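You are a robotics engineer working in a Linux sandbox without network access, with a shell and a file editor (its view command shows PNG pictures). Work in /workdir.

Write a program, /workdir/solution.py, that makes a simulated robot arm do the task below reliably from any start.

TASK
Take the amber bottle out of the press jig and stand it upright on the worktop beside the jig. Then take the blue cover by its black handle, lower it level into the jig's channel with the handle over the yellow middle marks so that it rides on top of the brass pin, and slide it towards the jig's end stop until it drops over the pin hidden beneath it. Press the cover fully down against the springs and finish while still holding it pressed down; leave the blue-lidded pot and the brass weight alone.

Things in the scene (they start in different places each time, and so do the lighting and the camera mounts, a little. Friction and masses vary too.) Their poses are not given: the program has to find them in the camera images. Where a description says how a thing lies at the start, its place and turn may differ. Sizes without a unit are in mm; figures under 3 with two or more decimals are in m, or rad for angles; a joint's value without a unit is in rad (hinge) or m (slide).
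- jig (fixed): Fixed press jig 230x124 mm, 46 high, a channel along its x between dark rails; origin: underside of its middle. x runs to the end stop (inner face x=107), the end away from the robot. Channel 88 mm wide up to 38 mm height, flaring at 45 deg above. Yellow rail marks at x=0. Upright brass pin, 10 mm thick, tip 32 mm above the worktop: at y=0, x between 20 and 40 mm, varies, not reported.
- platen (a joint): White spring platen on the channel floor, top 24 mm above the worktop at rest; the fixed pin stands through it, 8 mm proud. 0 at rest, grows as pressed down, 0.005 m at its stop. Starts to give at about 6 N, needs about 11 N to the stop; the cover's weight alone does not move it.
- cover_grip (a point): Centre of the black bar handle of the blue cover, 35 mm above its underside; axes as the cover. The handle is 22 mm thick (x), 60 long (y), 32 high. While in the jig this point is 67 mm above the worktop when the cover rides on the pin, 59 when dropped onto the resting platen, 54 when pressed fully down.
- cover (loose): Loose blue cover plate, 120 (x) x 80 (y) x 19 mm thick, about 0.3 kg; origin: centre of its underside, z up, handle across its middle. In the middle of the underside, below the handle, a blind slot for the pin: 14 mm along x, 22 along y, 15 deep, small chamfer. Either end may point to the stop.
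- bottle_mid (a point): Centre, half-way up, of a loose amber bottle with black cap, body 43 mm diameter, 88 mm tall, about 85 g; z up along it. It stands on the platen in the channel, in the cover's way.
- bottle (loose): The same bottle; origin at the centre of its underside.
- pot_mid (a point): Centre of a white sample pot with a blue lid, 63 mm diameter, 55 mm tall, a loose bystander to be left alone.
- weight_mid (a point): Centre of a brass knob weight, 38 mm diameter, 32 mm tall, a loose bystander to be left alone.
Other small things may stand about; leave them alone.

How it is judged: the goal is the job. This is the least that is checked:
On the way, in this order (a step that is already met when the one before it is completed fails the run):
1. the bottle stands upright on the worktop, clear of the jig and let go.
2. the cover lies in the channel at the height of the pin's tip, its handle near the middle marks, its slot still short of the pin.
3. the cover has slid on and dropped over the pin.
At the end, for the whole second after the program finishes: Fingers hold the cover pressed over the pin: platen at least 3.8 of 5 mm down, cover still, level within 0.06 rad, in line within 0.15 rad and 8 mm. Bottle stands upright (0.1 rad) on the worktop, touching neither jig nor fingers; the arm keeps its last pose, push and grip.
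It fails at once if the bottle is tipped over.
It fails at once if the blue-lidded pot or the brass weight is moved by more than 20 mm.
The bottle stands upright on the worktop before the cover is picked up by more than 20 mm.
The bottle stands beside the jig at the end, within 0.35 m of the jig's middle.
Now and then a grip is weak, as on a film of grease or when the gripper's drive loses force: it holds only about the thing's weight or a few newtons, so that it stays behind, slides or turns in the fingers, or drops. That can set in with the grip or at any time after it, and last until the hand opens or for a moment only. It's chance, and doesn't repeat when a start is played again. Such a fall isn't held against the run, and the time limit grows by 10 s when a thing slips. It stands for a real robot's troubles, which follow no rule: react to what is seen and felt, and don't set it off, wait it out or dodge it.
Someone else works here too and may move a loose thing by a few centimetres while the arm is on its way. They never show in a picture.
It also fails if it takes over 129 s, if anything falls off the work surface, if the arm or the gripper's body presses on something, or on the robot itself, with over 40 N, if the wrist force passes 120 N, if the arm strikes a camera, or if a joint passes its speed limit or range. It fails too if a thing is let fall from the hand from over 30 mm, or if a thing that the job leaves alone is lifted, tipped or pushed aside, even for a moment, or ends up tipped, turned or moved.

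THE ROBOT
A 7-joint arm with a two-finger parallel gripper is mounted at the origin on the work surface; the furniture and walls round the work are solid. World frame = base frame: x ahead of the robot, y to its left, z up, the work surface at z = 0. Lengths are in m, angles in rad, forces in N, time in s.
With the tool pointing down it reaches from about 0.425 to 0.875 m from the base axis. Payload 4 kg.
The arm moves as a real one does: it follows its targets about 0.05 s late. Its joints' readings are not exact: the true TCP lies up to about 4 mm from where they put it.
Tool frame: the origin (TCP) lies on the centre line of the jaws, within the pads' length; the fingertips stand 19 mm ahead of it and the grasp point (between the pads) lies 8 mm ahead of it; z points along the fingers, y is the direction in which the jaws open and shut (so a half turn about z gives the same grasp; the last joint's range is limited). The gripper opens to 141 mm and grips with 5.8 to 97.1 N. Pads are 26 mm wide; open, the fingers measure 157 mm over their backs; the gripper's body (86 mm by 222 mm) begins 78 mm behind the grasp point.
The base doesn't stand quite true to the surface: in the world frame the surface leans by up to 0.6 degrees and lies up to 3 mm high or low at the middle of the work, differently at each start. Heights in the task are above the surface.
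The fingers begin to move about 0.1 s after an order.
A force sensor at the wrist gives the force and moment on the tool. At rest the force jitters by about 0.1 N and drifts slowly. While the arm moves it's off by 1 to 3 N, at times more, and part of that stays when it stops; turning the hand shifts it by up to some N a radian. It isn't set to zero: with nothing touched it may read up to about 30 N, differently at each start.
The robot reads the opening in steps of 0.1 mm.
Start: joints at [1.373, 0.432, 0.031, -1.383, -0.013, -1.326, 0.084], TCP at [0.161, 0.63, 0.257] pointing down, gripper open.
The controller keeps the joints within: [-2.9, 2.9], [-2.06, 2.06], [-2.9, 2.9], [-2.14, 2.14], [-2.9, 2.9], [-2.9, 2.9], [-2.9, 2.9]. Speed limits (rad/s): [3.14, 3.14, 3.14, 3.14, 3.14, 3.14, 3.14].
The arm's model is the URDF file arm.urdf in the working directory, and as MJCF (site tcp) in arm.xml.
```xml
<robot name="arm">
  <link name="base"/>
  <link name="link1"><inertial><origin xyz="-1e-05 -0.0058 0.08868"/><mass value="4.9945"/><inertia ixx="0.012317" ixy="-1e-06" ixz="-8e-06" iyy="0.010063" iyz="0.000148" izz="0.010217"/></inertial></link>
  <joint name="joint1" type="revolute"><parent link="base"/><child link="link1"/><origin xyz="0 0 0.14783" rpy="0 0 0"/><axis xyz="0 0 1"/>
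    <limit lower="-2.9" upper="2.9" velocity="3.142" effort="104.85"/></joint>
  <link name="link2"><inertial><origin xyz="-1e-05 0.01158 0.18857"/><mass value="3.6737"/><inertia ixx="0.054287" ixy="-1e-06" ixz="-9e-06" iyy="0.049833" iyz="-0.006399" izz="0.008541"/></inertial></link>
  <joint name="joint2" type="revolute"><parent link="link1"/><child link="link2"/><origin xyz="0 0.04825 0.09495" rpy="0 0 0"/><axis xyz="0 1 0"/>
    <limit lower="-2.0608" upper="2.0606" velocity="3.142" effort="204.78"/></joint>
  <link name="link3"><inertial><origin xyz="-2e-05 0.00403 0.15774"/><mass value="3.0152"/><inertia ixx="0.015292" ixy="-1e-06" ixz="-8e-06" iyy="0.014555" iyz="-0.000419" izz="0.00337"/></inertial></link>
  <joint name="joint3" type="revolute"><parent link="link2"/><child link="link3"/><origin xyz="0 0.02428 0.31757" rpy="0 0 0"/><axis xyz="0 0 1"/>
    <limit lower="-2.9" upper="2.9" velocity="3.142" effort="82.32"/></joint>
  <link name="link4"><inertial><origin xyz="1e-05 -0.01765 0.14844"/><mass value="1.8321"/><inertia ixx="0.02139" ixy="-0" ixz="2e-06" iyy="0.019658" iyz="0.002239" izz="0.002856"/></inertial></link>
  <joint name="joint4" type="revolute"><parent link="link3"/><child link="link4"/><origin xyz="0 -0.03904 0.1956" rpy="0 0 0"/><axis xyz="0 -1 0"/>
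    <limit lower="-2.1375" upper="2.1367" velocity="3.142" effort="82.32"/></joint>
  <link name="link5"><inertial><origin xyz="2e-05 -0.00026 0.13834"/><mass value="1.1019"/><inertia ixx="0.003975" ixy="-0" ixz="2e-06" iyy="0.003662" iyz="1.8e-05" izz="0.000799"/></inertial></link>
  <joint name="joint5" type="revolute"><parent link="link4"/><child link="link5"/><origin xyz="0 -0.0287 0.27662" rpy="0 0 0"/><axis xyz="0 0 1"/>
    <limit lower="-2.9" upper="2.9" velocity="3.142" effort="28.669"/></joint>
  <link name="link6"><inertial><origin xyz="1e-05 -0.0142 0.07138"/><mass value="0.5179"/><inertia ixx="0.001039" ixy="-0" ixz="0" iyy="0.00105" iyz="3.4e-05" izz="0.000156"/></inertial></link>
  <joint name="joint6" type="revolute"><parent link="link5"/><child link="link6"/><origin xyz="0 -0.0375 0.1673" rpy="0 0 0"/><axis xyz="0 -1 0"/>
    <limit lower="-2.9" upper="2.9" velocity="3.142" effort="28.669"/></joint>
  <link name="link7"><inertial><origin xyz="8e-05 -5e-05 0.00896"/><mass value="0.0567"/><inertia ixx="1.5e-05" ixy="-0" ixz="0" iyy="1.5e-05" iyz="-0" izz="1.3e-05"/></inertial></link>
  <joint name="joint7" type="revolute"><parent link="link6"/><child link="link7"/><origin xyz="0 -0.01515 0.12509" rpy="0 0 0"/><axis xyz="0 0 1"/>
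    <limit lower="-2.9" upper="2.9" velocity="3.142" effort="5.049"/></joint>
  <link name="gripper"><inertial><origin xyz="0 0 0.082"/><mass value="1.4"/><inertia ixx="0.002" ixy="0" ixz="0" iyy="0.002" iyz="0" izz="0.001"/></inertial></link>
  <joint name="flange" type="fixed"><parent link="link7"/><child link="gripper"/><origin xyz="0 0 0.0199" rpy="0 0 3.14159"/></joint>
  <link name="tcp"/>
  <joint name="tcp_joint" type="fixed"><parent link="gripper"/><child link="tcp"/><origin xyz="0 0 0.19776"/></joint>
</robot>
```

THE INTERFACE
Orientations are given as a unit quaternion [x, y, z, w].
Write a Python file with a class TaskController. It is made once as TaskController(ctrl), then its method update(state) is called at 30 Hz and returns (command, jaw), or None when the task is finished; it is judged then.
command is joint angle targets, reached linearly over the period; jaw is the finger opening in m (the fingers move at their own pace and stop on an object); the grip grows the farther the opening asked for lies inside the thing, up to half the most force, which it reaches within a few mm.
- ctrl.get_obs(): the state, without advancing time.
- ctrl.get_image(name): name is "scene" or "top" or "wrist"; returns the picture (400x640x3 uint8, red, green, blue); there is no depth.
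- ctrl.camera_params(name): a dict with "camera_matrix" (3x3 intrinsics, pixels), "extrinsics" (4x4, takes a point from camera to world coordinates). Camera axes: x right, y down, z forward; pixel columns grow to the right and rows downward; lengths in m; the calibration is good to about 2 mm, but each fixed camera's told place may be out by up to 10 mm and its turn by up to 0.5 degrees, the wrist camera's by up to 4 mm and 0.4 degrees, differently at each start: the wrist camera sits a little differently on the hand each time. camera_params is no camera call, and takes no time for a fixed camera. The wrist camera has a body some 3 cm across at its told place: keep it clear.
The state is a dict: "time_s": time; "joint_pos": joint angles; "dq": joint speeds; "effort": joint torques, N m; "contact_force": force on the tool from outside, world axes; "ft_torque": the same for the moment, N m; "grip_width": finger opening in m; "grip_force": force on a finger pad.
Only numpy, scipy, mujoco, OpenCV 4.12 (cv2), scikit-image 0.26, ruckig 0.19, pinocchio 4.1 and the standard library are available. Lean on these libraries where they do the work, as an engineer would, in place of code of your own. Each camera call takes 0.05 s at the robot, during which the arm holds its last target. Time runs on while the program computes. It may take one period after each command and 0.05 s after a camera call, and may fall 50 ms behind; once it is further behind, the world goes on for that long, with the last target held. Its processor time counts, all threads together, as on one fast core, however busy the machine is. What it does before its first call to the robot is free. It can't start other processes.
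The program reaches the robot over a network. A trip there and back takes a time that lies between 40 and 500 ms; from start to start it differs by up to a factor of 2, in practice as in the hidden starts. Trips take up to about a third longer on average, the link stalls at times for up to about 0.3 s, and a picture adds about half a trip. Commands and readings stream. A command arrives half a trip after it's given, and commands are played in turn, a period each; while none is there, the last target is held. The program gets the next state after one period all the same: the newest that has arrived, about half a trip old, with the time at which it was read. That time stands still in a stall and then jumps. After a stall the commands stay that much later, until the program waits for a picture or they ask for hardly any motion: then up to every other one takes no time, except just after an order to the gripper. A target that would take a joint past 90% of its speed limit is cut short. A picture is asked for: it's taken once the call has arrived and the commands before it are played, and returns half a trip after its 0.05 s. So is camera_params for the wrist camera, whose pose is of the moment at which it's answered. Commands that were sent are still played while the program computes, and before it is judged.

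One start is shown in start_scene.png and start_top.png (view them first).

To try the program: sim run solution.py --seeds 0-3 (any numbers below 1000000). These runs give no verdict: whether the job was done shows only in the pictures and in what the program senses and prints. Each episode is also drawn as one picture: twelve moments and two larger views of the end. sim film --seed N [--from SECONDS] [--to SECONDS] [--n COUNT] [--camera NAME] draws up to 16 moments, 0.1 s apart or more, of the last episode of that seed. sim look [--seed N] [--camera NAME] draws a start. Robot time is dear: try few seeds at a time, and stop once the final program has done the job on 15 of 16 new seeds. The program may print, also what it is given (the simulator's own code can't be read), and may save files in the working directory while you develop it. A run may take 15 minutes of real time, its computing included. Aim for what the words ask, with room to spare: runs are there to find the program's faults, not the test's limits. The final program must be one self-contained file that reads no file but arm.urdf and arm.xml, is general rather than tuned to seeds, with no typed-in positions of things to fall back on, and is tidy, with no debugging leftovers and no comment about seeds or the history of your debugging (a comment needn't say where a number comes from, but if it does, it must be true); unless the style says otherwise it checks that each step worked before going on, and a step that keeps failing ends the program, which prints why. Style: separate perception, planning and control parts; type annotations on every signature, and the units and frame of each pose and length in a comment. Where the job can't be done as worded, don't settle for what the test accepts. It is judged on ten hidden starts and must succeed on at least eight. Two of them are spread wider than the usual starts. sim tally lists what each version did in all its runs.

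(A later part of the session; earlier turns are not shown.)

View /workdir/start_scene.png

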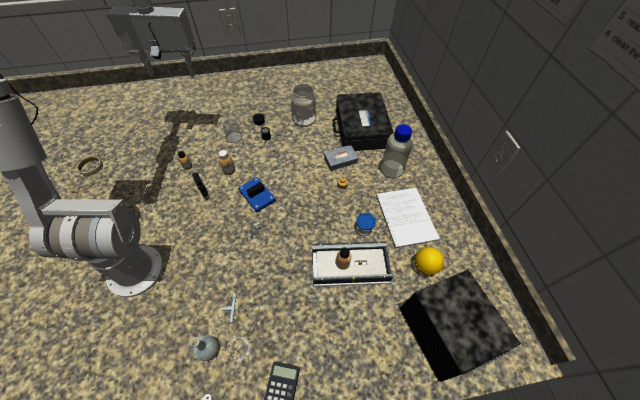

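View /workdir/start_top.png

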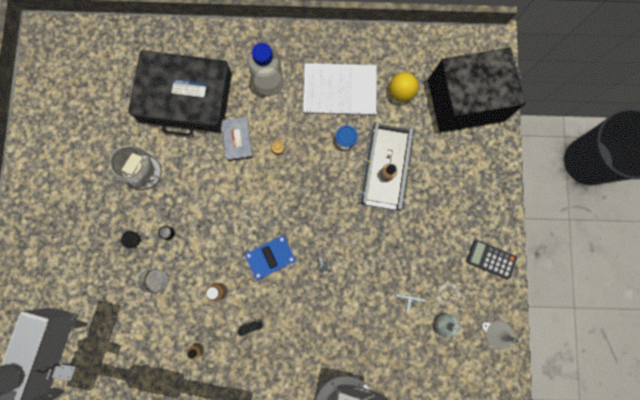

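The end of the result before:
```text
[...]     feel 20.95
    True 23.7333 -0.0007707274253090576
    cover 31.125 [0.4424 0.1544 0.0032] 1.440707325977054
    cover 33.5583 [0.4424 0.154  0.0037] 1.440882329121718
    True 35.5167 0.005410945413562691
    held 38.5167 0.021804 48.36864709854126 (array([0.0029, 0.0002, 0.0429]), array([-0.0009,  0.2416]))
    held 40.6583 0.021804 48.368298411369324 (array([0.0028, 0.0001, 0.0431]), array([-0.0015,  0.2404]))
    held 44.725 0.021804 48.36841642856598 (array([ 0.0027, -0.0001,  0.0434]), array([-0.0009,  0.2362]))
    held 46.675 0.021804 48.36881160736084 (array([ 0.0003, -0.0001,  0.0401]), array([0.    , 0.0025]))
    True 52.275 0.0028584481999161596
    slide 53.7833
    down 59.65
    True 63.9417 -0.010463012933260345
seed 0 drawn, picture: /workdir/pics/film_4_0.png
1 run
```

```bash
cd /workdir; python3 dev/show.py 0 46 70 4; python3 dev/show.py 0
```

View /workdir/m.png

```text
46.07 [  0.0   0.0  94.7] [ 0.6 -0.1 94.7] [-0.1  0.1 -0.1] 21.8 48 feel_down
46.82 [  0.0   0.0  93.3] [ 0.7 -0.1 94.7] [-0.0  0.0  0.0] 21.8 48 feel_down
46.94 [  0.0   0.0  92.0] [ 0.6 -0.1 94.7] [ 0.0  0.0  0.0] 21.8 48 feel_down
47.08 [  0.0   0.0  90.7] [ 0.6 -0.1 94.7] [-0.2 -0.0  0.3] 21.8 48 feel_down
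47.22 [  0.0   0.0  89.3] [ 0.5 -0.1 94.2] [ 0.1  0.2 -0.2] 21.8 48 feel_down
47.34 [  0.0   0.0  88.0] [ 0.5 -0.1 93.8] [-0.1  0.1  0.1] 21.8 48 feel_down
47.47 [  0.0   0.0  86.7] [ 0.5 -0.1 92.9] [-0.1 -0.0 -0.0] 21.8 48 feel_down
47.59 [  0.0   0.0  85.3] [ 0.2 -0.1 91.0] [ 0.0 -0.3  0.2] 21.8 48 feel_down
47.75 [  0.0   0.0  84.0] [ 0.1 -0.1 88.9] [-0.1  0.2 -0.1] 21.8 48 feel_down
47.88 [  0.0   0.0  82.7] [ 0.0 -0.1 87.4] [ 0.3  0.5 -0.1] 21.8 48 feel_down
48.00 [  0.0   0.0  81.3] [ 0.0 -0.1 86.1] [ 0.1  0.2  0.1] 21.8 48 feel_down
48.14 [  0.0   0.0  80.0] [ 0.0 -0.1 84.7] [ 0.1 -0.0 -0.2] 21.8 48 feel_down
48.27 [  0.0   0.0  78.7] [-0.0 -0.1 83.4] [-0.1 -0.1  0.2] 21.8 48 feel_down
48.42 [  0.0   0.0  77.3] [ 0.0 -0.2 81.9] [ 0.4  0.1  0.1] 21.8 48 feel_down
48.55 [  0.0   0.0  77.0] [ 0.0 -0.1 80.6] [-0.2 -0.1  0.3] 21.8 48 feel_down
48.66 [  0.0   0.0  77.0] [-0.0 -0.1 79.5] [ 0.2 -0.5  0.2] 21.8 48 feel_down
48.80 [  0.0   0.0  76.8] [-0.0 -0.2 78.1] [-0.0  0.1 -0.1] 21.8 48 feel_down
48.94 [  0.0   0.0  76.4] [-0.1 -0.2 76.9] [ 0.1  0.1 -0.4] 21.8 48 feel_down
49.06 [  0.0   0.0  76.0] [-0.1 -0.2 76.9] [ 0.0 -0.0  0.1] 21.8 48 feel_down
49.21 [  0.0   0.0  75.6] [-0.1 -0.2 76.9] [-0.0  0.2  0.2] 21.8 48 feel_down
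49.35 [  0.0   0.0  75.2] [ 0.2 -0.2 76.9] [-0.0  0.3  0.2] 21.8 48 feel_down
49.48 [  0.0   0.0  74.8] [ 0.0 -0.1 76.2] [ 0.1  0.0  0.1] 21.8 48 feel_down
49.62 [  0.0   0.0  74.4] [ 0.0 -0.2 75.8] [ 0.0  0.2  0.1] 21.8 48 feel_down
49.75 [  0.0   0.0  74.0] [-0.0 -0.1 75.3] [ 0.2 -0.3  0.2] 21.8 48 feel_down
49.88 [  0.0   0.0  73.6] [  0.0   0.0  75.0] [ 0.1 -0.1  0.2] 21.8 48 feel_down
50.01 [  0.0   0.0  73.2] [-0.0  0.1 74.6] [ 0.2  0.1  0.0] 21.8 48 feel_down
50.14 [  0.0   0.0  72.8] [-0.0  0.1 74.2] [ 0.2  0.1  0.2] 21.8 48 feel_down
50.27 [  0.0   0.0  72.4] [  0.0   0.1  73.8] [ 0.3  0.1 -0.0] 21.8 48 feel_down
50.41 [  0.0   0.0  72.0] [-0.0  0.1 73.4] [ 0.3 -0.1  0.2] 21.8 48 feel_down
50.53 [  0.0   0.0  71.6] [-0.0  0.1 73.0] [-0.1  0.0 -0.2] 21.8 48 feel_down
50.67 [  0.0   0.0  71.2] [-0.0  0.1 72.6] [-0.0  0.3 -0.0] 21.8 48 feel_down
50.73 [  0.0   0.0  70.8] [-0.0  0.1 72.4] [ 0.1  0.1  0.2] 21.8 48 feel_down
50.94 [  0.0   0.0  70.4] [-0.0  0.1 71.8] [-0.0 -0.0 -0.0] 21.8 48 feel_down
51.08 [  0.0   0.0  70.0] [-0.0  0.0 71.6] [ 0.1 -0.1 -0.0] 21.8 48 feel_down
51.22 [  0.0   0.0  69.6] [-0.0  0.0 70.9] [ 0.2 -0.0 -0.0] 21.8 48 feel_down
51.34 [  0.0   0.0  69.2] [  0.0   0.0  70.5] [ 0.1  0.1  0.0] 21.8 48 feel_down
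51.48 [  0.0   0.0  68.8] [-0.0  0.0 70.1] [ 0.2  0.2 -0.0] 21.8 48 feel_down
51.59 [  0.0   0.0  68.4] [-0.0  0.0 69.8] [ 0.3  0.2  0.0] 21.8 48 feel_down
51.73 [  0.0   0.0  68.0] [-0.0  0.0 69.4] [-0.0 -0.1  0.1] 21.8 48 feel_down
51.88 [  0.0   0.0  67.6] [  0.0   0.0  69.0] [ 0.0 -0.0 -0.1] 21.8 48 feel_down
52.01 [  0.0   0.0  67.2] [  0.1   0.1  68.7] [ 0.1 -0.2  0.9] 21.8 48 feel_down
52.12 [  0.0   0.0  66.8] [  0.2   0.0  68.6] [-0.3 -0.1  2.3] 21.8 48 feel_down
52.27 [  0.0   0.0  68.6] [  0.2   0.1  68.6] [-0.6 -0.0  4.6] 21.8 48 wait
52.42 [  0.0   0.0  68.6] [  0.2   0.0  68.5] [-0.8  0.3  7.7] 21.8 48 wait
52.54 [  0.0   0.0  68.6] [  0.2   0.0  68.4] [-1.1  0.6 10.0] 21.8 48 wait
52.67 [  0.0   0.0  68.6] [  0.2   0.0  68.3] [-1.9  0.9 11.3] 21.8 48 wait
52.81 [  0.0   0.0  68.6] [ 0.2 -0.0 68.3] [-1.3  0.8 11.0] 21.8 48 wait
52.93 [  0.0   0.0  68.6] [ 0.2 -0.0 68.4] [-1.3  0.8 11.0] 21.8 48 wait
53.08 [  0.0   0.0  68.6] [ 0.2 -0.1 68.3] [-1.3  0.8 11.1] 21.8 48 wait
53.21 [  0.0   0.0  68.6] [ 0.2 -0.0 68.4] [-1.1  0.8 11.1] 21.8 48 wait
53.35 [  0.0   0.0  68.6] [ 0.2 -0.0 68.4] [-1.2  1.0 11.0] 21.8 48 wait
53.48 [  0.0   0.0  68.6] [ 0.2 -0.0 68.4] [-1.3  0.9 11.0] 21.8 48 wait
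53.61 [  0.0   0.0  68.6] [ 0.2 -0.0 68.4] [-1.3  0.8 11.1] 21.8 48 wait
53.75 [  0.0   0.0  68.6] [ 0.2 -0.0 68.4] [-1.3  0.8 11.1] 21.8 48 wait
53.88 [ 1.1 -0.0 68.6] [ 0.2 -0.1 68.4] [-1.3  0.8 11.0] 21.8 48 run
54.01 [ 2.1 -0.0 68.6] [ 0.2 -0.0 68.3] [-1.3  0.8 11.0] 21.8 48 run
54.14 [ 3.2 -0.0 68.6] [ 0.2 -0.1 68.4] [-1.1  0.8 11.0] 21.8 48 run
54.28 [ 4.3 -0.0 68.6] [ 0.2 -0.0 68.4] [-0.9  0.9 11.0] 21.8 48 run
54.42 [ 5.3 -0.0 68.6] [ 0.3 -0.1 68.4] [-1.0  1.0 10.7] 21.8 48 run
54.54 [ 6.4 -0.0 68.6] [ 0.9 -0.2 68.4] [-1.6  0.3 11.0] 21.8 48 run
54.67 [ 7.5 -0.0 68.6] [ 1.8 -0.4 68.4] [-2.1  0.2 11.2] 21.8 48 run
54.81 [ 8.5 -0.0 68.6] [ 2.9 -0.5 68.4] [-1.8 -0.2 11.1] 21.8 48 run
54.93 [ 9.6 -0.0 68.6] [ 3.8 -0.5 68.4] [-1.8  0.0 10.8] 21.8 48 run
55.06 [10.7 -0.0 68.6] [ 4.8 -0.4 68.4] [-2.4 -0.4 10.7] 21.8 48 run
55.21 [11.7 -0.0 68.6] [ 6.0 -0.3 68.4] [-1.7 -0.1 10.8] 21.8 48 run
55.34 [12.8 -0.0 68.6] [ 7.1 -0.2 68.4] [-1.6 -0.5 11.1] 21.8 48 run
55.48 [13.9 -0.0 68.6] [ 8.1 -0.0 68.4] [-1.8 -0.1 11.2] 21.8 48 run
55.61 [14.9 -0.0 68.6] [ 9.1 -0.0 68.4] [-1.8 -0.1 10.8] 21.8 48 run
55.74 [16.0 -0.0 68.6] [10.2 -0.0 68.4] [-1.7 -0.1 11.1] 21.8 48 run
55.88 [17.1 -0.0 68.6] [11.2 -0.0 68.4] [-2.1 -0.1 10.9] 21.8 48 run
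56.01 [18.1 -0.0 68.6] [12.3 -0.0 68.4] [-1.8 -0.3 11.1] 21.8 48 run
56.15 [19.2 -0.0 68.6] [13.4 -0.0 68.4] [-2.0 -0.5 11.0] 21.8 48 run
56.26 [20.3 -0.0 68.6] [ 14.2   0.0  68.4] [-1.8 -0.3 10.8] 21.8 48 run
56.41 [21.3 -0.0 68.6] [ 15.4   0.0  68.4] [-1.7 -0.2 11.0] 21.8 48 run
56.55 [22.4 -0.0 68.6] [ 16.5   0.0  68.3] [-1.4 -0.2 10.8] 21.8 48 run
56.67 [23.5 -0.0 68.6] [ 17.5   0.0  68.3] [-1.8  0.0 11.0] 21.8 48 run
56.82 [24.5 -0.0 68.6] [ 18.6   0.0  68.3] [-1.8 -0.3 11.2] 21.8 48 run
56.94 [25.6 -0.0 68.6] [ 19.6   0.0  68.3] [-2.1 -0.1 11.2] 21.8 48 run
57.07 [26.7 -0.0 68.6] [ 20.6   0.0  68.3] [-2.2  0.1 11.1] 21.8 48 run
57.20 [27.7 -0.0 68.6] [ 21.6   0.0  68.3] [-2.0 -0.1 11.0] 21.8 48 run
57.35 [28.8 -0.0 68.6] [ 22.8   0.0  68.3] [-1.9 -0.1 10.9] 21.8 48 run
57.48 [29.9 -0.0 68.6] [23.9 -0.0 68.3] [-1.7  0.1 11.0] 21.8 48 run
57.61 [30.9 -0.0 68.6] [24.9 -0.0 68.3] [-1.8 -0.2 10.7] 21.8 48 run
57.75 [32.0 -0.0 68.6] [26.0 -0.0 68.3] [-1.9 -0.0 11.0] 21.8 48 run
57.86 [33.1 -0.0 68.6] [26.8 -0.1 68.3] [-1.8 -0.2 11.0] 21.8 48 run
58.01 [34.1 -0.0 68.6] [28.0 -0.1 68.2] [-1.7  0.4 10.9] 21.8 48 run
58.15 [34.9 -0.0 68.6] [29.1 -0.1 68.2] [-2.1  0.1 11.0] 21.8 48 wait
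58.28 [34.9 -0.0 68.6] [30.1 -0.1 68.1] [-2.3 -0.0 10.5] 21.8 48 wait
58.42 [34.9 -0.0 68.6] [31.1 -0.1 67.9] [-1.7  0.1  9.8] 21.8 48 wait
58.54 [34.9 -0.0 68.6] [31.9 -0.1 67.6] [-1.5 -0.0  8.4] 21.8 48 wait
58.67 [34.9 -0.0 68.6] [ 33.5   0.2  66.4] [ 0.3  0.4  1.1] 21.8 48 wait
58.82 [34.9 -0.0 68.6] [33.6 -0.4 66.8] [ 0.1  0.2  0.3] 21.8 48 wait
58.94 [34.9 -0.0 68.6] [34.0 -0.8 67.3] [-0.0  0.3 -0.2] 21.8 48 wait
59.08 [34.9 -0.0 68.6] [34.5 -1.0 67.7] [-0.0  0.2  0.0] 21.8 48 wait
59.22 [34.9 -0.0 68.6] [34.7 -1.0 67.9] [-0.0  0.1 -0.1] 21.8 48 wait
59.33 [34.9 -0.0 68.6] [34.7 -0.8 68.0] [ 0.1  0.2 -0.1] 21.8 48 wait
59.48 [34.9 -0.0 68.6] [34.8 -0.4 68.0] [ 0.1  0.1 -0.2] 21.8 48 wait
59.62 [34.9 -0.0 68.6] [34.8 -0.3 68.0] [ 0.1  0.2 -0.2] 21.8 48 wait
59.74 [34.9 -0.0 68.0] [34.8 -0.2 68.0] [ 0.2  0.2 -0.1] 21.8 48 feel_down
59.87 [34.9 -0.0 67.5] [34.8 -0.2 68.0] [ 0.1  0.1 -0.2] 21.8 48 feel_down
60.02 [34.9 -0.0 67.0] [34.8 -0.2 68.0] [ 0.1  0.1 -0.3] 21.8 48 feel_down
60.15 [34.9 -0.0 66.4] [34.8 -0.2 68.0] [ 0.2  0.1 -0.1] 21.8 48 feel_down
60.28 [34.9 -0.0 65.9] [34.8 -0.2 68.0] [ 0.1  0.1 -0.1] 21.8 48 feel_down
60.42 [34.9 -0.0 65.4] [35.0 -0.2 68.0] [-0.2 -0.1 -0.1] 21.8 48 feel_down
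60.55 [34.9 -0.0 64.8] [35.6 -0.1 68.0] [ 0.2 -0.1 -0.3] 21.8 48 feel_down
60.68 [34.9 -0.0 64.3] [ 36.1   0.0  68.0] [ 0.3 -0.1 -0.1] 21.8 48 feel_down
60.82 [34.9 -0.0 63.8] [ 36.5   0.1  67.7] [ 0.4 -0.1 -0.1] 21.8 48 feel_down
60.95 [34.9 -0.0 63.2] [ 36.1   0.0  66.5] [ 0.6  0.1  0.1] 21.8 48 feel_down
61.07 [34.9 -0.0 62.7] [35.5 -0.0 65.3] [ 0.1 -0.3 -0.2] 21.8 48 feel_down
61.19 [34.9 -0.0 62.2] [35.2 -0.0 64.4] [ 0.1 -0.4  0.0] 21.8 48 feel_down
61.33 [34.9 -0.0 61.6] [ 35.1   0.2  63.6] [ 0.3  0.1  0.1] 21.8 48 feel_down
61.48 [34.9 -0.0 61.1] [ 35.0   0.2  63.0] [ 0.0 -0.1  0.3] 21.8 48 feel_down
61.62 [34.9 -0.0 60.6] [ 34.9   0.2  62.4] [-0.1  0.1 -0.1] 21.8 48 feel_down
61.71 [34.9 -0.0 60.0] [ 34.9   0.2  62.0] [ 0.2  0.1 -0.1] 21.8 48 feel_down
61.87 [34.9 -0.0 59.5] [ 34.9   0.2  61.4] [ 0.1  0.1 -0.0] 21.8 48 feel_down
62.01 [34.9 -0.0 59.0] [ 35.1   0.1  61.1] [ 0.0  0.3  0.9] 21.8 48 feel_down
62.15 [34.9 -0.0 58.4] [ 35.4   0.2  60.9] [-0.2 -0.1  3.0] 21.8 48 feel_down
62.28 [34.9 -0.0 57.9] [ 35.5   0.2  60.7] [-0.5  0.2  4.8] 21.8 48 feel_down
62.40 [34.9 -0.0 57.4] [ 35.5   0.2  60.1] [-0.5  0.2  5.5] 21.8 48 feel_down
62.54 [34.9 -0.0 56.8] [ 35.5   0.2  59.4] [-0.3  0.2  6.1] 21.8 48 feel_down
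62.67 [34.9 -0.0 56.3] [ 35.5   0.2  58.8] [-0.2  0.2  6.6] 21.8 48 feel_down
62.82 [34.9 -0.0 55.8] [ 35.5   0.2  58.2] [ 0.2  0.1  7.2] 21.8 48 feel_down
62.94 [34.9 -0.0 55.2] [ 35.5   0.2  57.6] [ 0.2  0.4  7.7] 21.8 48 feel_down
63.08 [34.9 -0.0 54.7] [ 35.5   0.2  57.1] [ 0.4  0.4  8.5] 21.8 48 feel_down
63.22 [34.9 -0.0 54.2] [ 35.5   0.2  56.5] [ 0.6  0.4  8.7] 21.8 48 feel_down
63.33 [34.9 -0.0 53.6] [ 35.5   0.2  56.1] [ 0.4  0.2  9.1] 21.8 48 feel_down
63.48 [34.9 -0.0 53.1] [ 35.5   0.2  55.6] [ 0.0  0.6  9.9] 21.8 48 feel_down
63.62 [34.9 -0.0 52.6] [ 35.5   0.2  55.5] [-1.1  0.3 12.4] 21.8 48 feel_down
63.74 [34.9 -0.0 52.0] [ 35.5   0.2  55.5] [-2.2  0.5 14.3] 21.8 48 feel_down
63.88 [34.9 -0.0 51.5] [ 35.4   0.2  55.2] [-2.6  0.5 15.8] 21.8 48 feel_down
64.02 [34.9 -0.0 55.2] [ 35.4   0.2  55.2] [-2.6  0.8 17.0] 21.8 48 wait
64.14 [34.9 -0.0 55.2] [ 35.4   0.2  55.1] [-2.3  1.2 19.1] 21.8 49 wait
64.28 [34.9 -0.0 55.2] [ 35.4   0.2  55.1] [-2.3  1.1 20.8] 21.8 49 wait
64.39 [34.9 -0.0 55.2] [ 35.4   0.2  55.1] [-2.5  1.2 22.1] 21.8 49 wait
64.54 [34.9 -0.0 55.2] [ 35.4   0.2  55.1] [-2.3  1.0 19.2] 21.8 49 wait
64.68 [34.9 -0.0 55.2] [ 35.4   0.2  55.1] [-2.2  1.0 19.4] 21.8 49 wait
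64.81 [34.9 -0.0 55.2] [ 35.4   0.2  55.1] [-2.1  1.0 19.5] 21.8 49 wait
64.94 [34.9 -0.0 55.2] [ 35.4   0.2  55.1] [-2.2  1.0 19.4] 21.8 49 wait
65.08 [34.9 -0.0 55.2] [ 35.4   0.2  55.1] [-2.2  1.1 19.5] 21.8 49 wait
65.21 [34.9 -0.0 55.2] [ 35.4   0.2  55.1] [-2.2  1.0 19.4] 21.8 49 wait
65.33 [34.9 -0.0 55.2] [ 35.4   0.2  55.1] [-2.2  1.0 19.4] 21.8 49 wait
65.47 [34.9 -0.0 55.2] [ 35.4   0.2  55.1] [-2.2  1.0 19.4] 21.8 49 wait
65.57 [34.9 -0.0 55.2] [ 35.4   0.2  55.1] [-2.2  1.0 19.5] 21.8 49 wait
65.75 [34.9 -0.0 55.2] [ 35.4   0.2  55.1] [-2.1  1.0 19.4] 21.8 49 wait
65.88 [34.9 -0.0 55.2] [ 35.4   0.2  55.1] [-2.1  0.9 19.5] 21.8 49 wait
66.01 [34.9 -0.0 55.2] [ 35.4   0.2  55.1] [-2.2  1.0 19.4] 21.8 49 wait
66.15 [34.9 -0.0 55.2] [ 35.4   0.2  55.1] [-2.2  1.0 19.5] 21.8 49 wait
66.28 [34.9 -0.0 55.2] [ 35.4   0.2  55.1] [-2.2  1.0 19.5] 21.8 49 wait
66.41 [34.9 -0.0 55.2] [ 35.4   0.2  55.1] [-2.2  1.0 19.5] 21.8 49 wait
66.55 [34.9 -0.0 55.2] [ 35.4   0.2  55.1] [-2.2  1.0 19.4] 21.8 49 wait
66.67 [34.9 -0.0 55.2] [ 35.4   0.2  55.1] [-2.2  1.0 19.4] 21.8 49 wait
66.80 [34.9 -0.0 55.2] [ 35.4   0.2  55.1] [-2.2  1.0 19.4] 21.8 49 wait
66.93 [34.9 -0.0 55.2] [ 35.4   0.2  55.1] [-2.1  1.0 19.3] 21.8 49 wait
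67.06 [34.9 -0.0 55.2] [ 35.4   0.2  55.1] [-2.2  1.0 19.3] 21.8 49 wait
67.22 [34.9 -0.0 55.2] [ 35.4   0.2  55.1] [-2.1  1.0 19.6] 21.8 49 wait
67.35 [34.9 -0.0 55.2] [ 35.4   0.2  55.1] [-2.2  1.0 19.5] 21.8 49 wait
67.48 [34.9 -0.0 55.2] [ 35.4   0.2  55.1] [-2.2  0.9 19.4] 21.8 49 wait
67.60 [34.9 -0.0 55.2] [ 35.4   0.2  55.1] [-2.2  1.0 19.5] 21.8 49 wait
67.75 [34.9 -0.0 55.2] [ 35.4   0.2  55.1] [-2.2  1.0 19.5] 21.8 49 wait
67.86 [34.9 -0.0 55.2] [ 35.4   0.2  55.1] [-2.3  1.1 19.5] 21.8 49 wait
```

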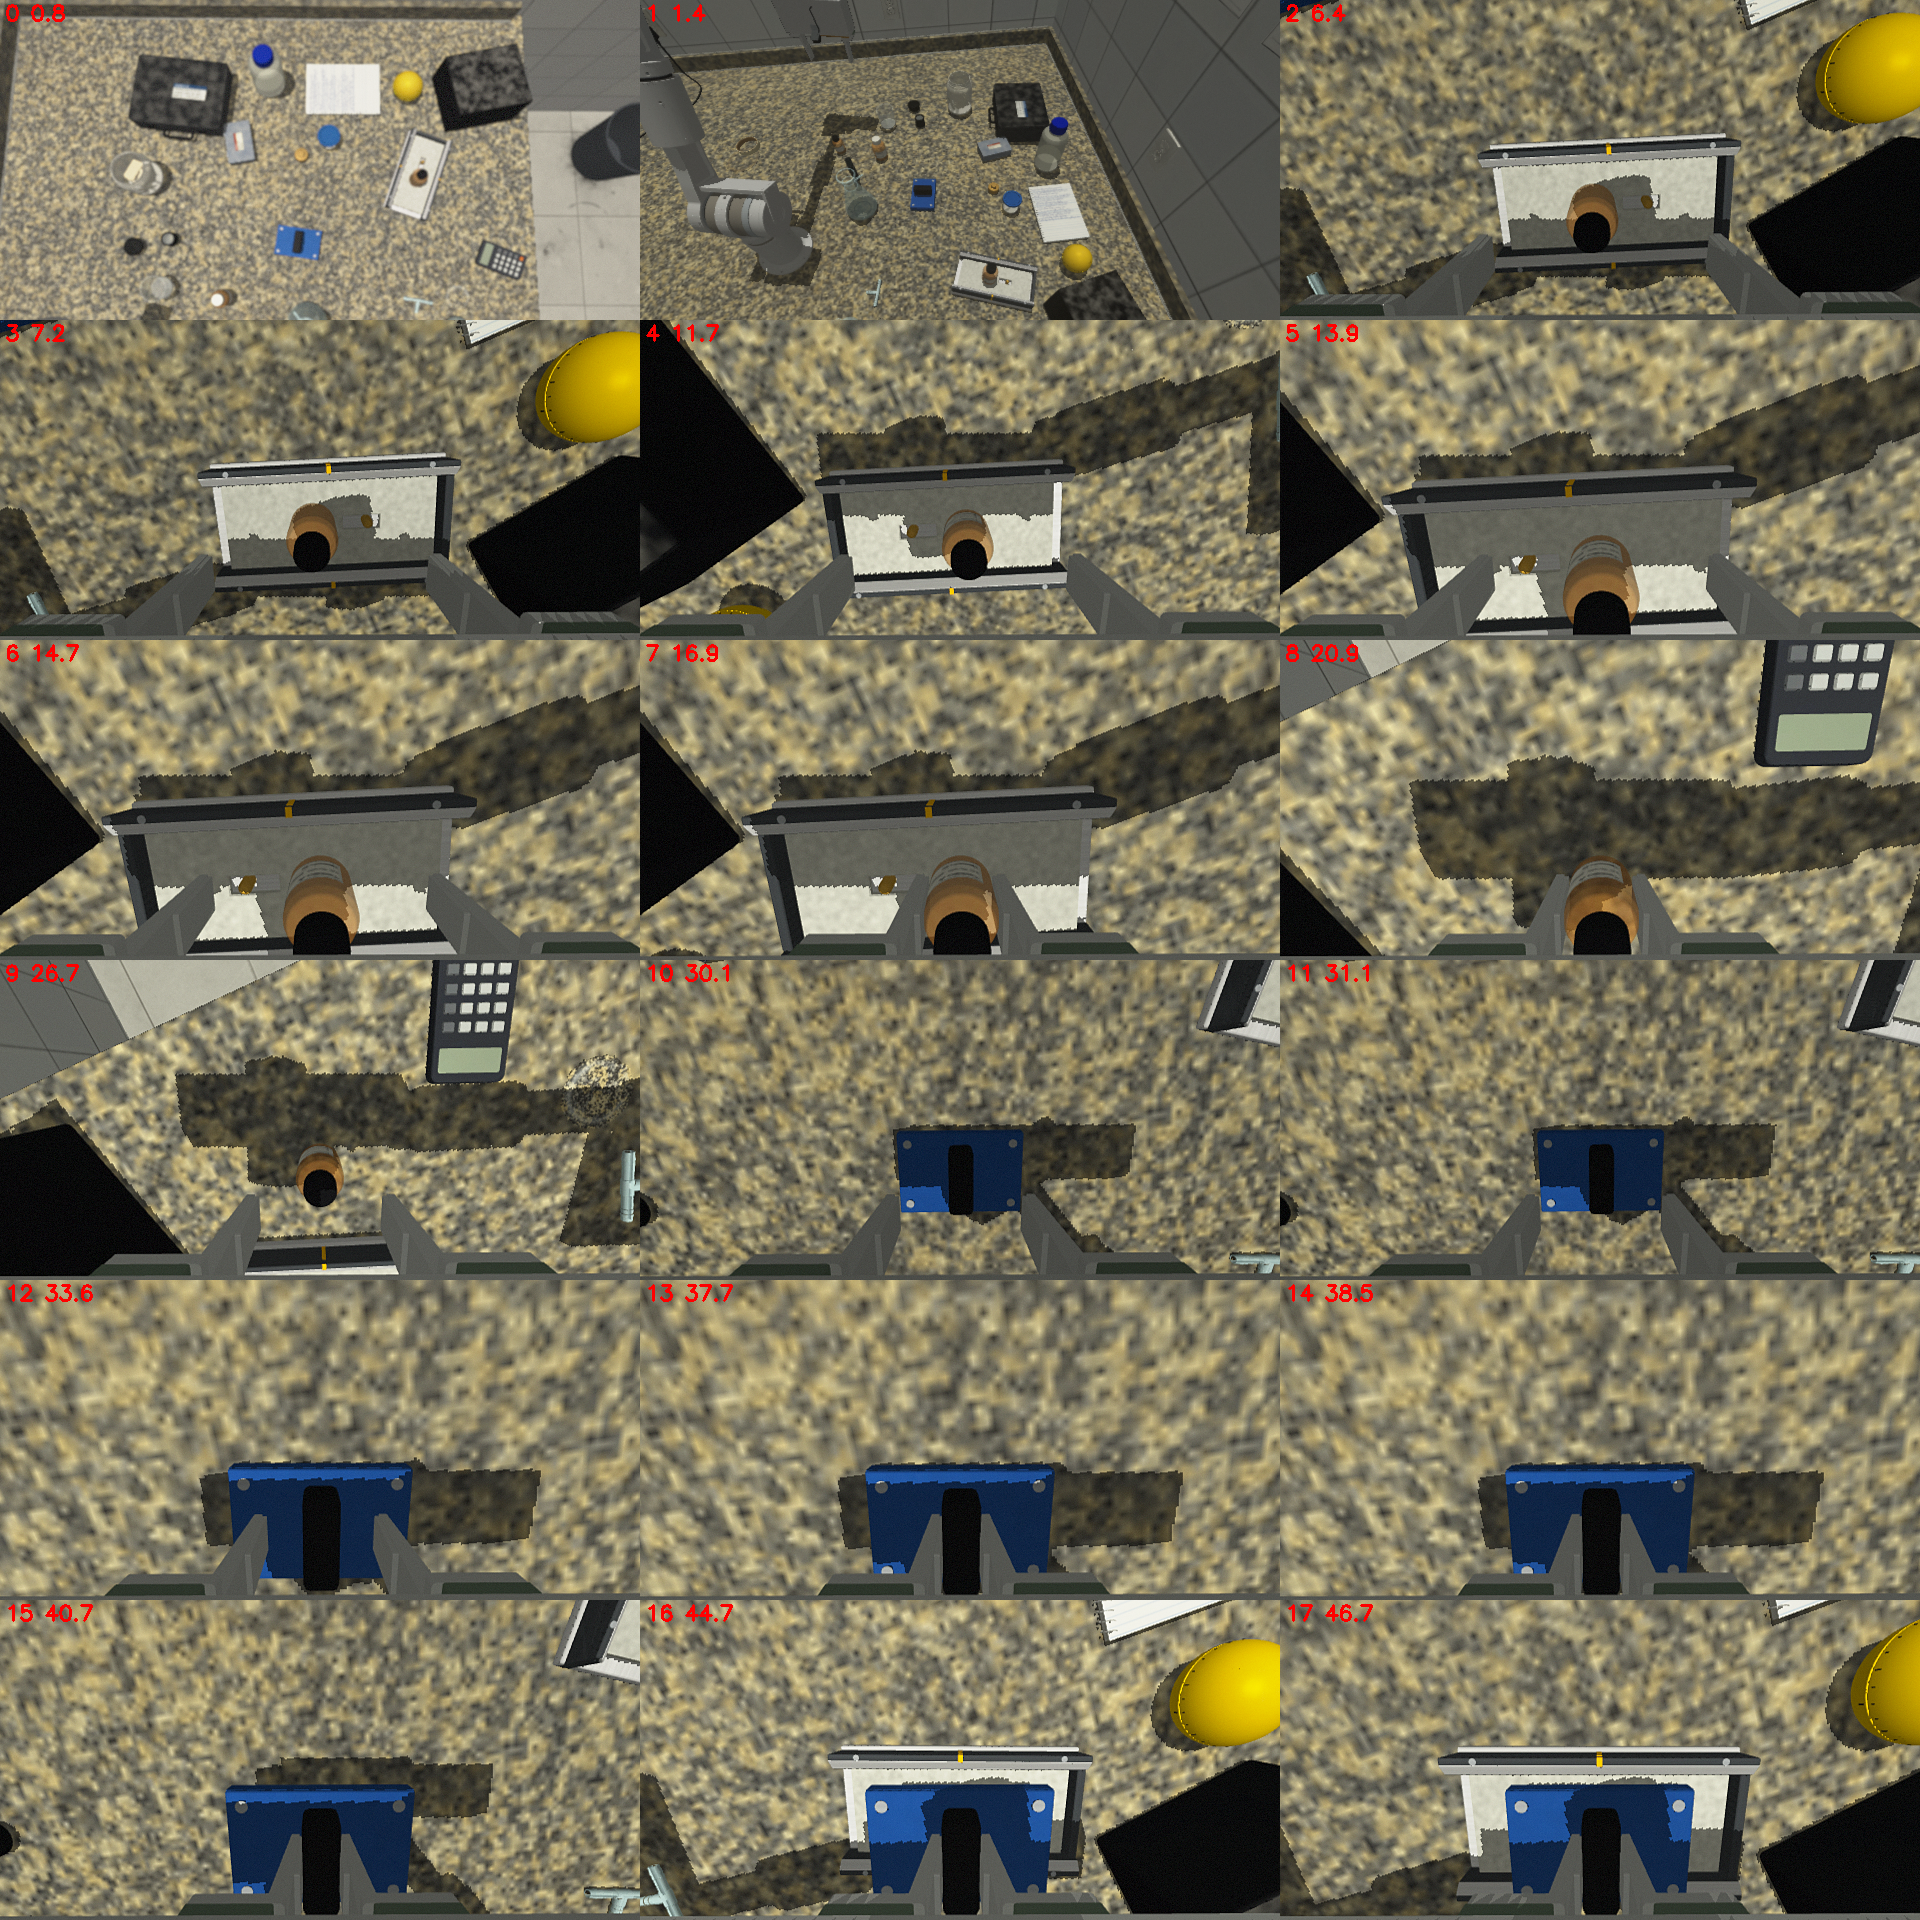

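```bash
cd /workdir; for s in $(seq 10 45); do f=$(sim look --seed $s --camera top | cut -d' ' -f2); cp $f data/top_$s.png; done; cat > dev/b.py <<'E'
import sys;sys.path.insert(0,'.')
from solution import *
import pickle
d=pickle.load(open('data/p0_56663.pkl','rb'))['top'][1];o=[]
for i in range(10,46):
    im=cv2.imread(f'data/top_{i}.png');v=View(im[...,::-1],d['camera_matrix'],d['extrinsics']);j=spot_jig(v);c=spot_cover(v,0)
    print(i,j[:2,3].round(3),round(heading(j),2),None if c is None else (c[:2,3].round(3),np.hypot(*c[:2,3]).round(3)))
    cv2.polylines(im,[v.project(transform(j,[[.115,.062,.03],[-.115,.062,.03],[-.115,-.062,.03],[.115,-.062,.03]])).astype('i')],1,(0,0,255))
    o.append(cv2.putText(im[60:330,200:520].copy(),str(i),(5,20),0,.7,(0,0,255),2))
cv2.imwrite('m.png',np.vstack([np.hstack(o[i:i+6]) for i in range(0,36,6)]))
E
python3 dev/b.py
```

View /workdir/m.png

```text
10 [ 0.581 -0.13 ] -0.24 (array([0.452, 0.337]), np.float64(0.564))
11 [ 0.47  -0.103] -0.31 (array([0.392, 0.165]), np.float64(0.426))
12 [ 0.539 -0.208] -0.24 (array([0.57 , 0.274]), np.float64(0.633))
13 [ 0.641 -0.118] -0.17 (array([0.579, 0.084]), np.float64(0.585))
14 [ 0.653 -0.082] 0.24 (array([0.572, 0.201]), np.float64(0.606))
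15 [ 0.539 -0.1  ] -0.31 (array([0.593, 0.124]), np.float64(0.606))
16 [ 0.515 -0.079] -0.1 (array([0.517, 0.092]), np.float64(0.525))
17 [ 0.59  -0.124] -0.1 (array([0.581, 0.236]), np.float64(0.627))
18 [ 0.605 -0.163] -0.31 (array([0.632, 0.219]), np.float64(0.668))
19 [ 0.551 -0.115] -0.31 (array([0.424, 0.144]), np.float64(0.448))
20 [ 0.626 -0.112] 0.03 (array([0.429, 0.284]), np.float64(0.514))
21 [ 0.557 -0.229] -0.31 (array([0.453, 0.329]), np.float64(0.56))
22 [ 0.638 -0.151] 0.1 (array([0.51 , 0.111]), np.float64(0.522))
23 [ 0.62  -0.103] -0.31 (array([0.629, 0.246]), np.float64(0.676))
24 [ 0.578 -0.217] -0.03 (array([0.551, 0.202]), np.float64(0.587))
25 [ 0.617 -0.157] -0.1 (array([0.452, 0.137]), np.float64(0.472))
26 [ 0.611 -0.253] 0.17 (array([0.481, 0.162]), np.float64(0.508))
27 [ 0.572 -0.079] -0.17 (array([0.598, 0.202]), np.float64(0.631))
28 [ 0.527 -0.148] -0.31 (array([0.549, 0.377]), np.float64(0.666))
29 [ 0.557 -0.13 ] -0.17 (array([0.53 , 0.367]), np.float64(0.645))
30 [ 0.551 -0.19 ] 0.03 (array([0.508, 0.194]), np.float64(0.544))
31 [ 0.596 -0.166] -0.03 (array([0.504, 0.225]), np.float64(0.552))
32 [ 0.479 -0.208] -0.1 (array([0.545, 0.138]), np.float64(0.562))
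33 [ 0.503 -0.112] -0.17 (array([0.537, 0.132]), np.float64(0.553))
34 [ 0.554 -0.139] 0.1 (array([0.499, 0.221]), np.float64(0.545))
35 [ 0.503 -0.16 ] 0.31 (array([0.579, 0.193]), np.float64(0.61))
36 [ 0.446 -0.115] -0.03 (array([0.604, 0.186]), np.float64(0.632))
37 [ 0.527 -0.22 ] 0.1 (array([0.595, 0.215]), np.float64(0.633))
38 [ 0.473 -0.202] 0.1 (array([0.551, 0.228]), np.float64(0.597))
39 [ 0.527 -0.223] -0.1 (array([0.517, 0.132]), np.float64(0.534))
40 [ 0.587 -0.238] -0.31 (array([0.425, 0.169]), np.float64(0.457))
41 [ 0.506 -0.1  ] 0.24 (array([0.432, 0.236]), np.float64(0.492))
42 [ 0.497 -0.136] 0.1 (array([0.535, 0.171]), np.float64(0.562))
43 [ 0.626 -0.319] 0.24 (array([0.575, 0.12 ]), np.float64(0.588))
44 [ 0.497 -0.094] 0.31 (array([0.521, 0.155]), np.float64(0.544))
45 [ 0.506 -0.133] 0.24 (array([0.538, 0.357]), np.float64(0.646))
```

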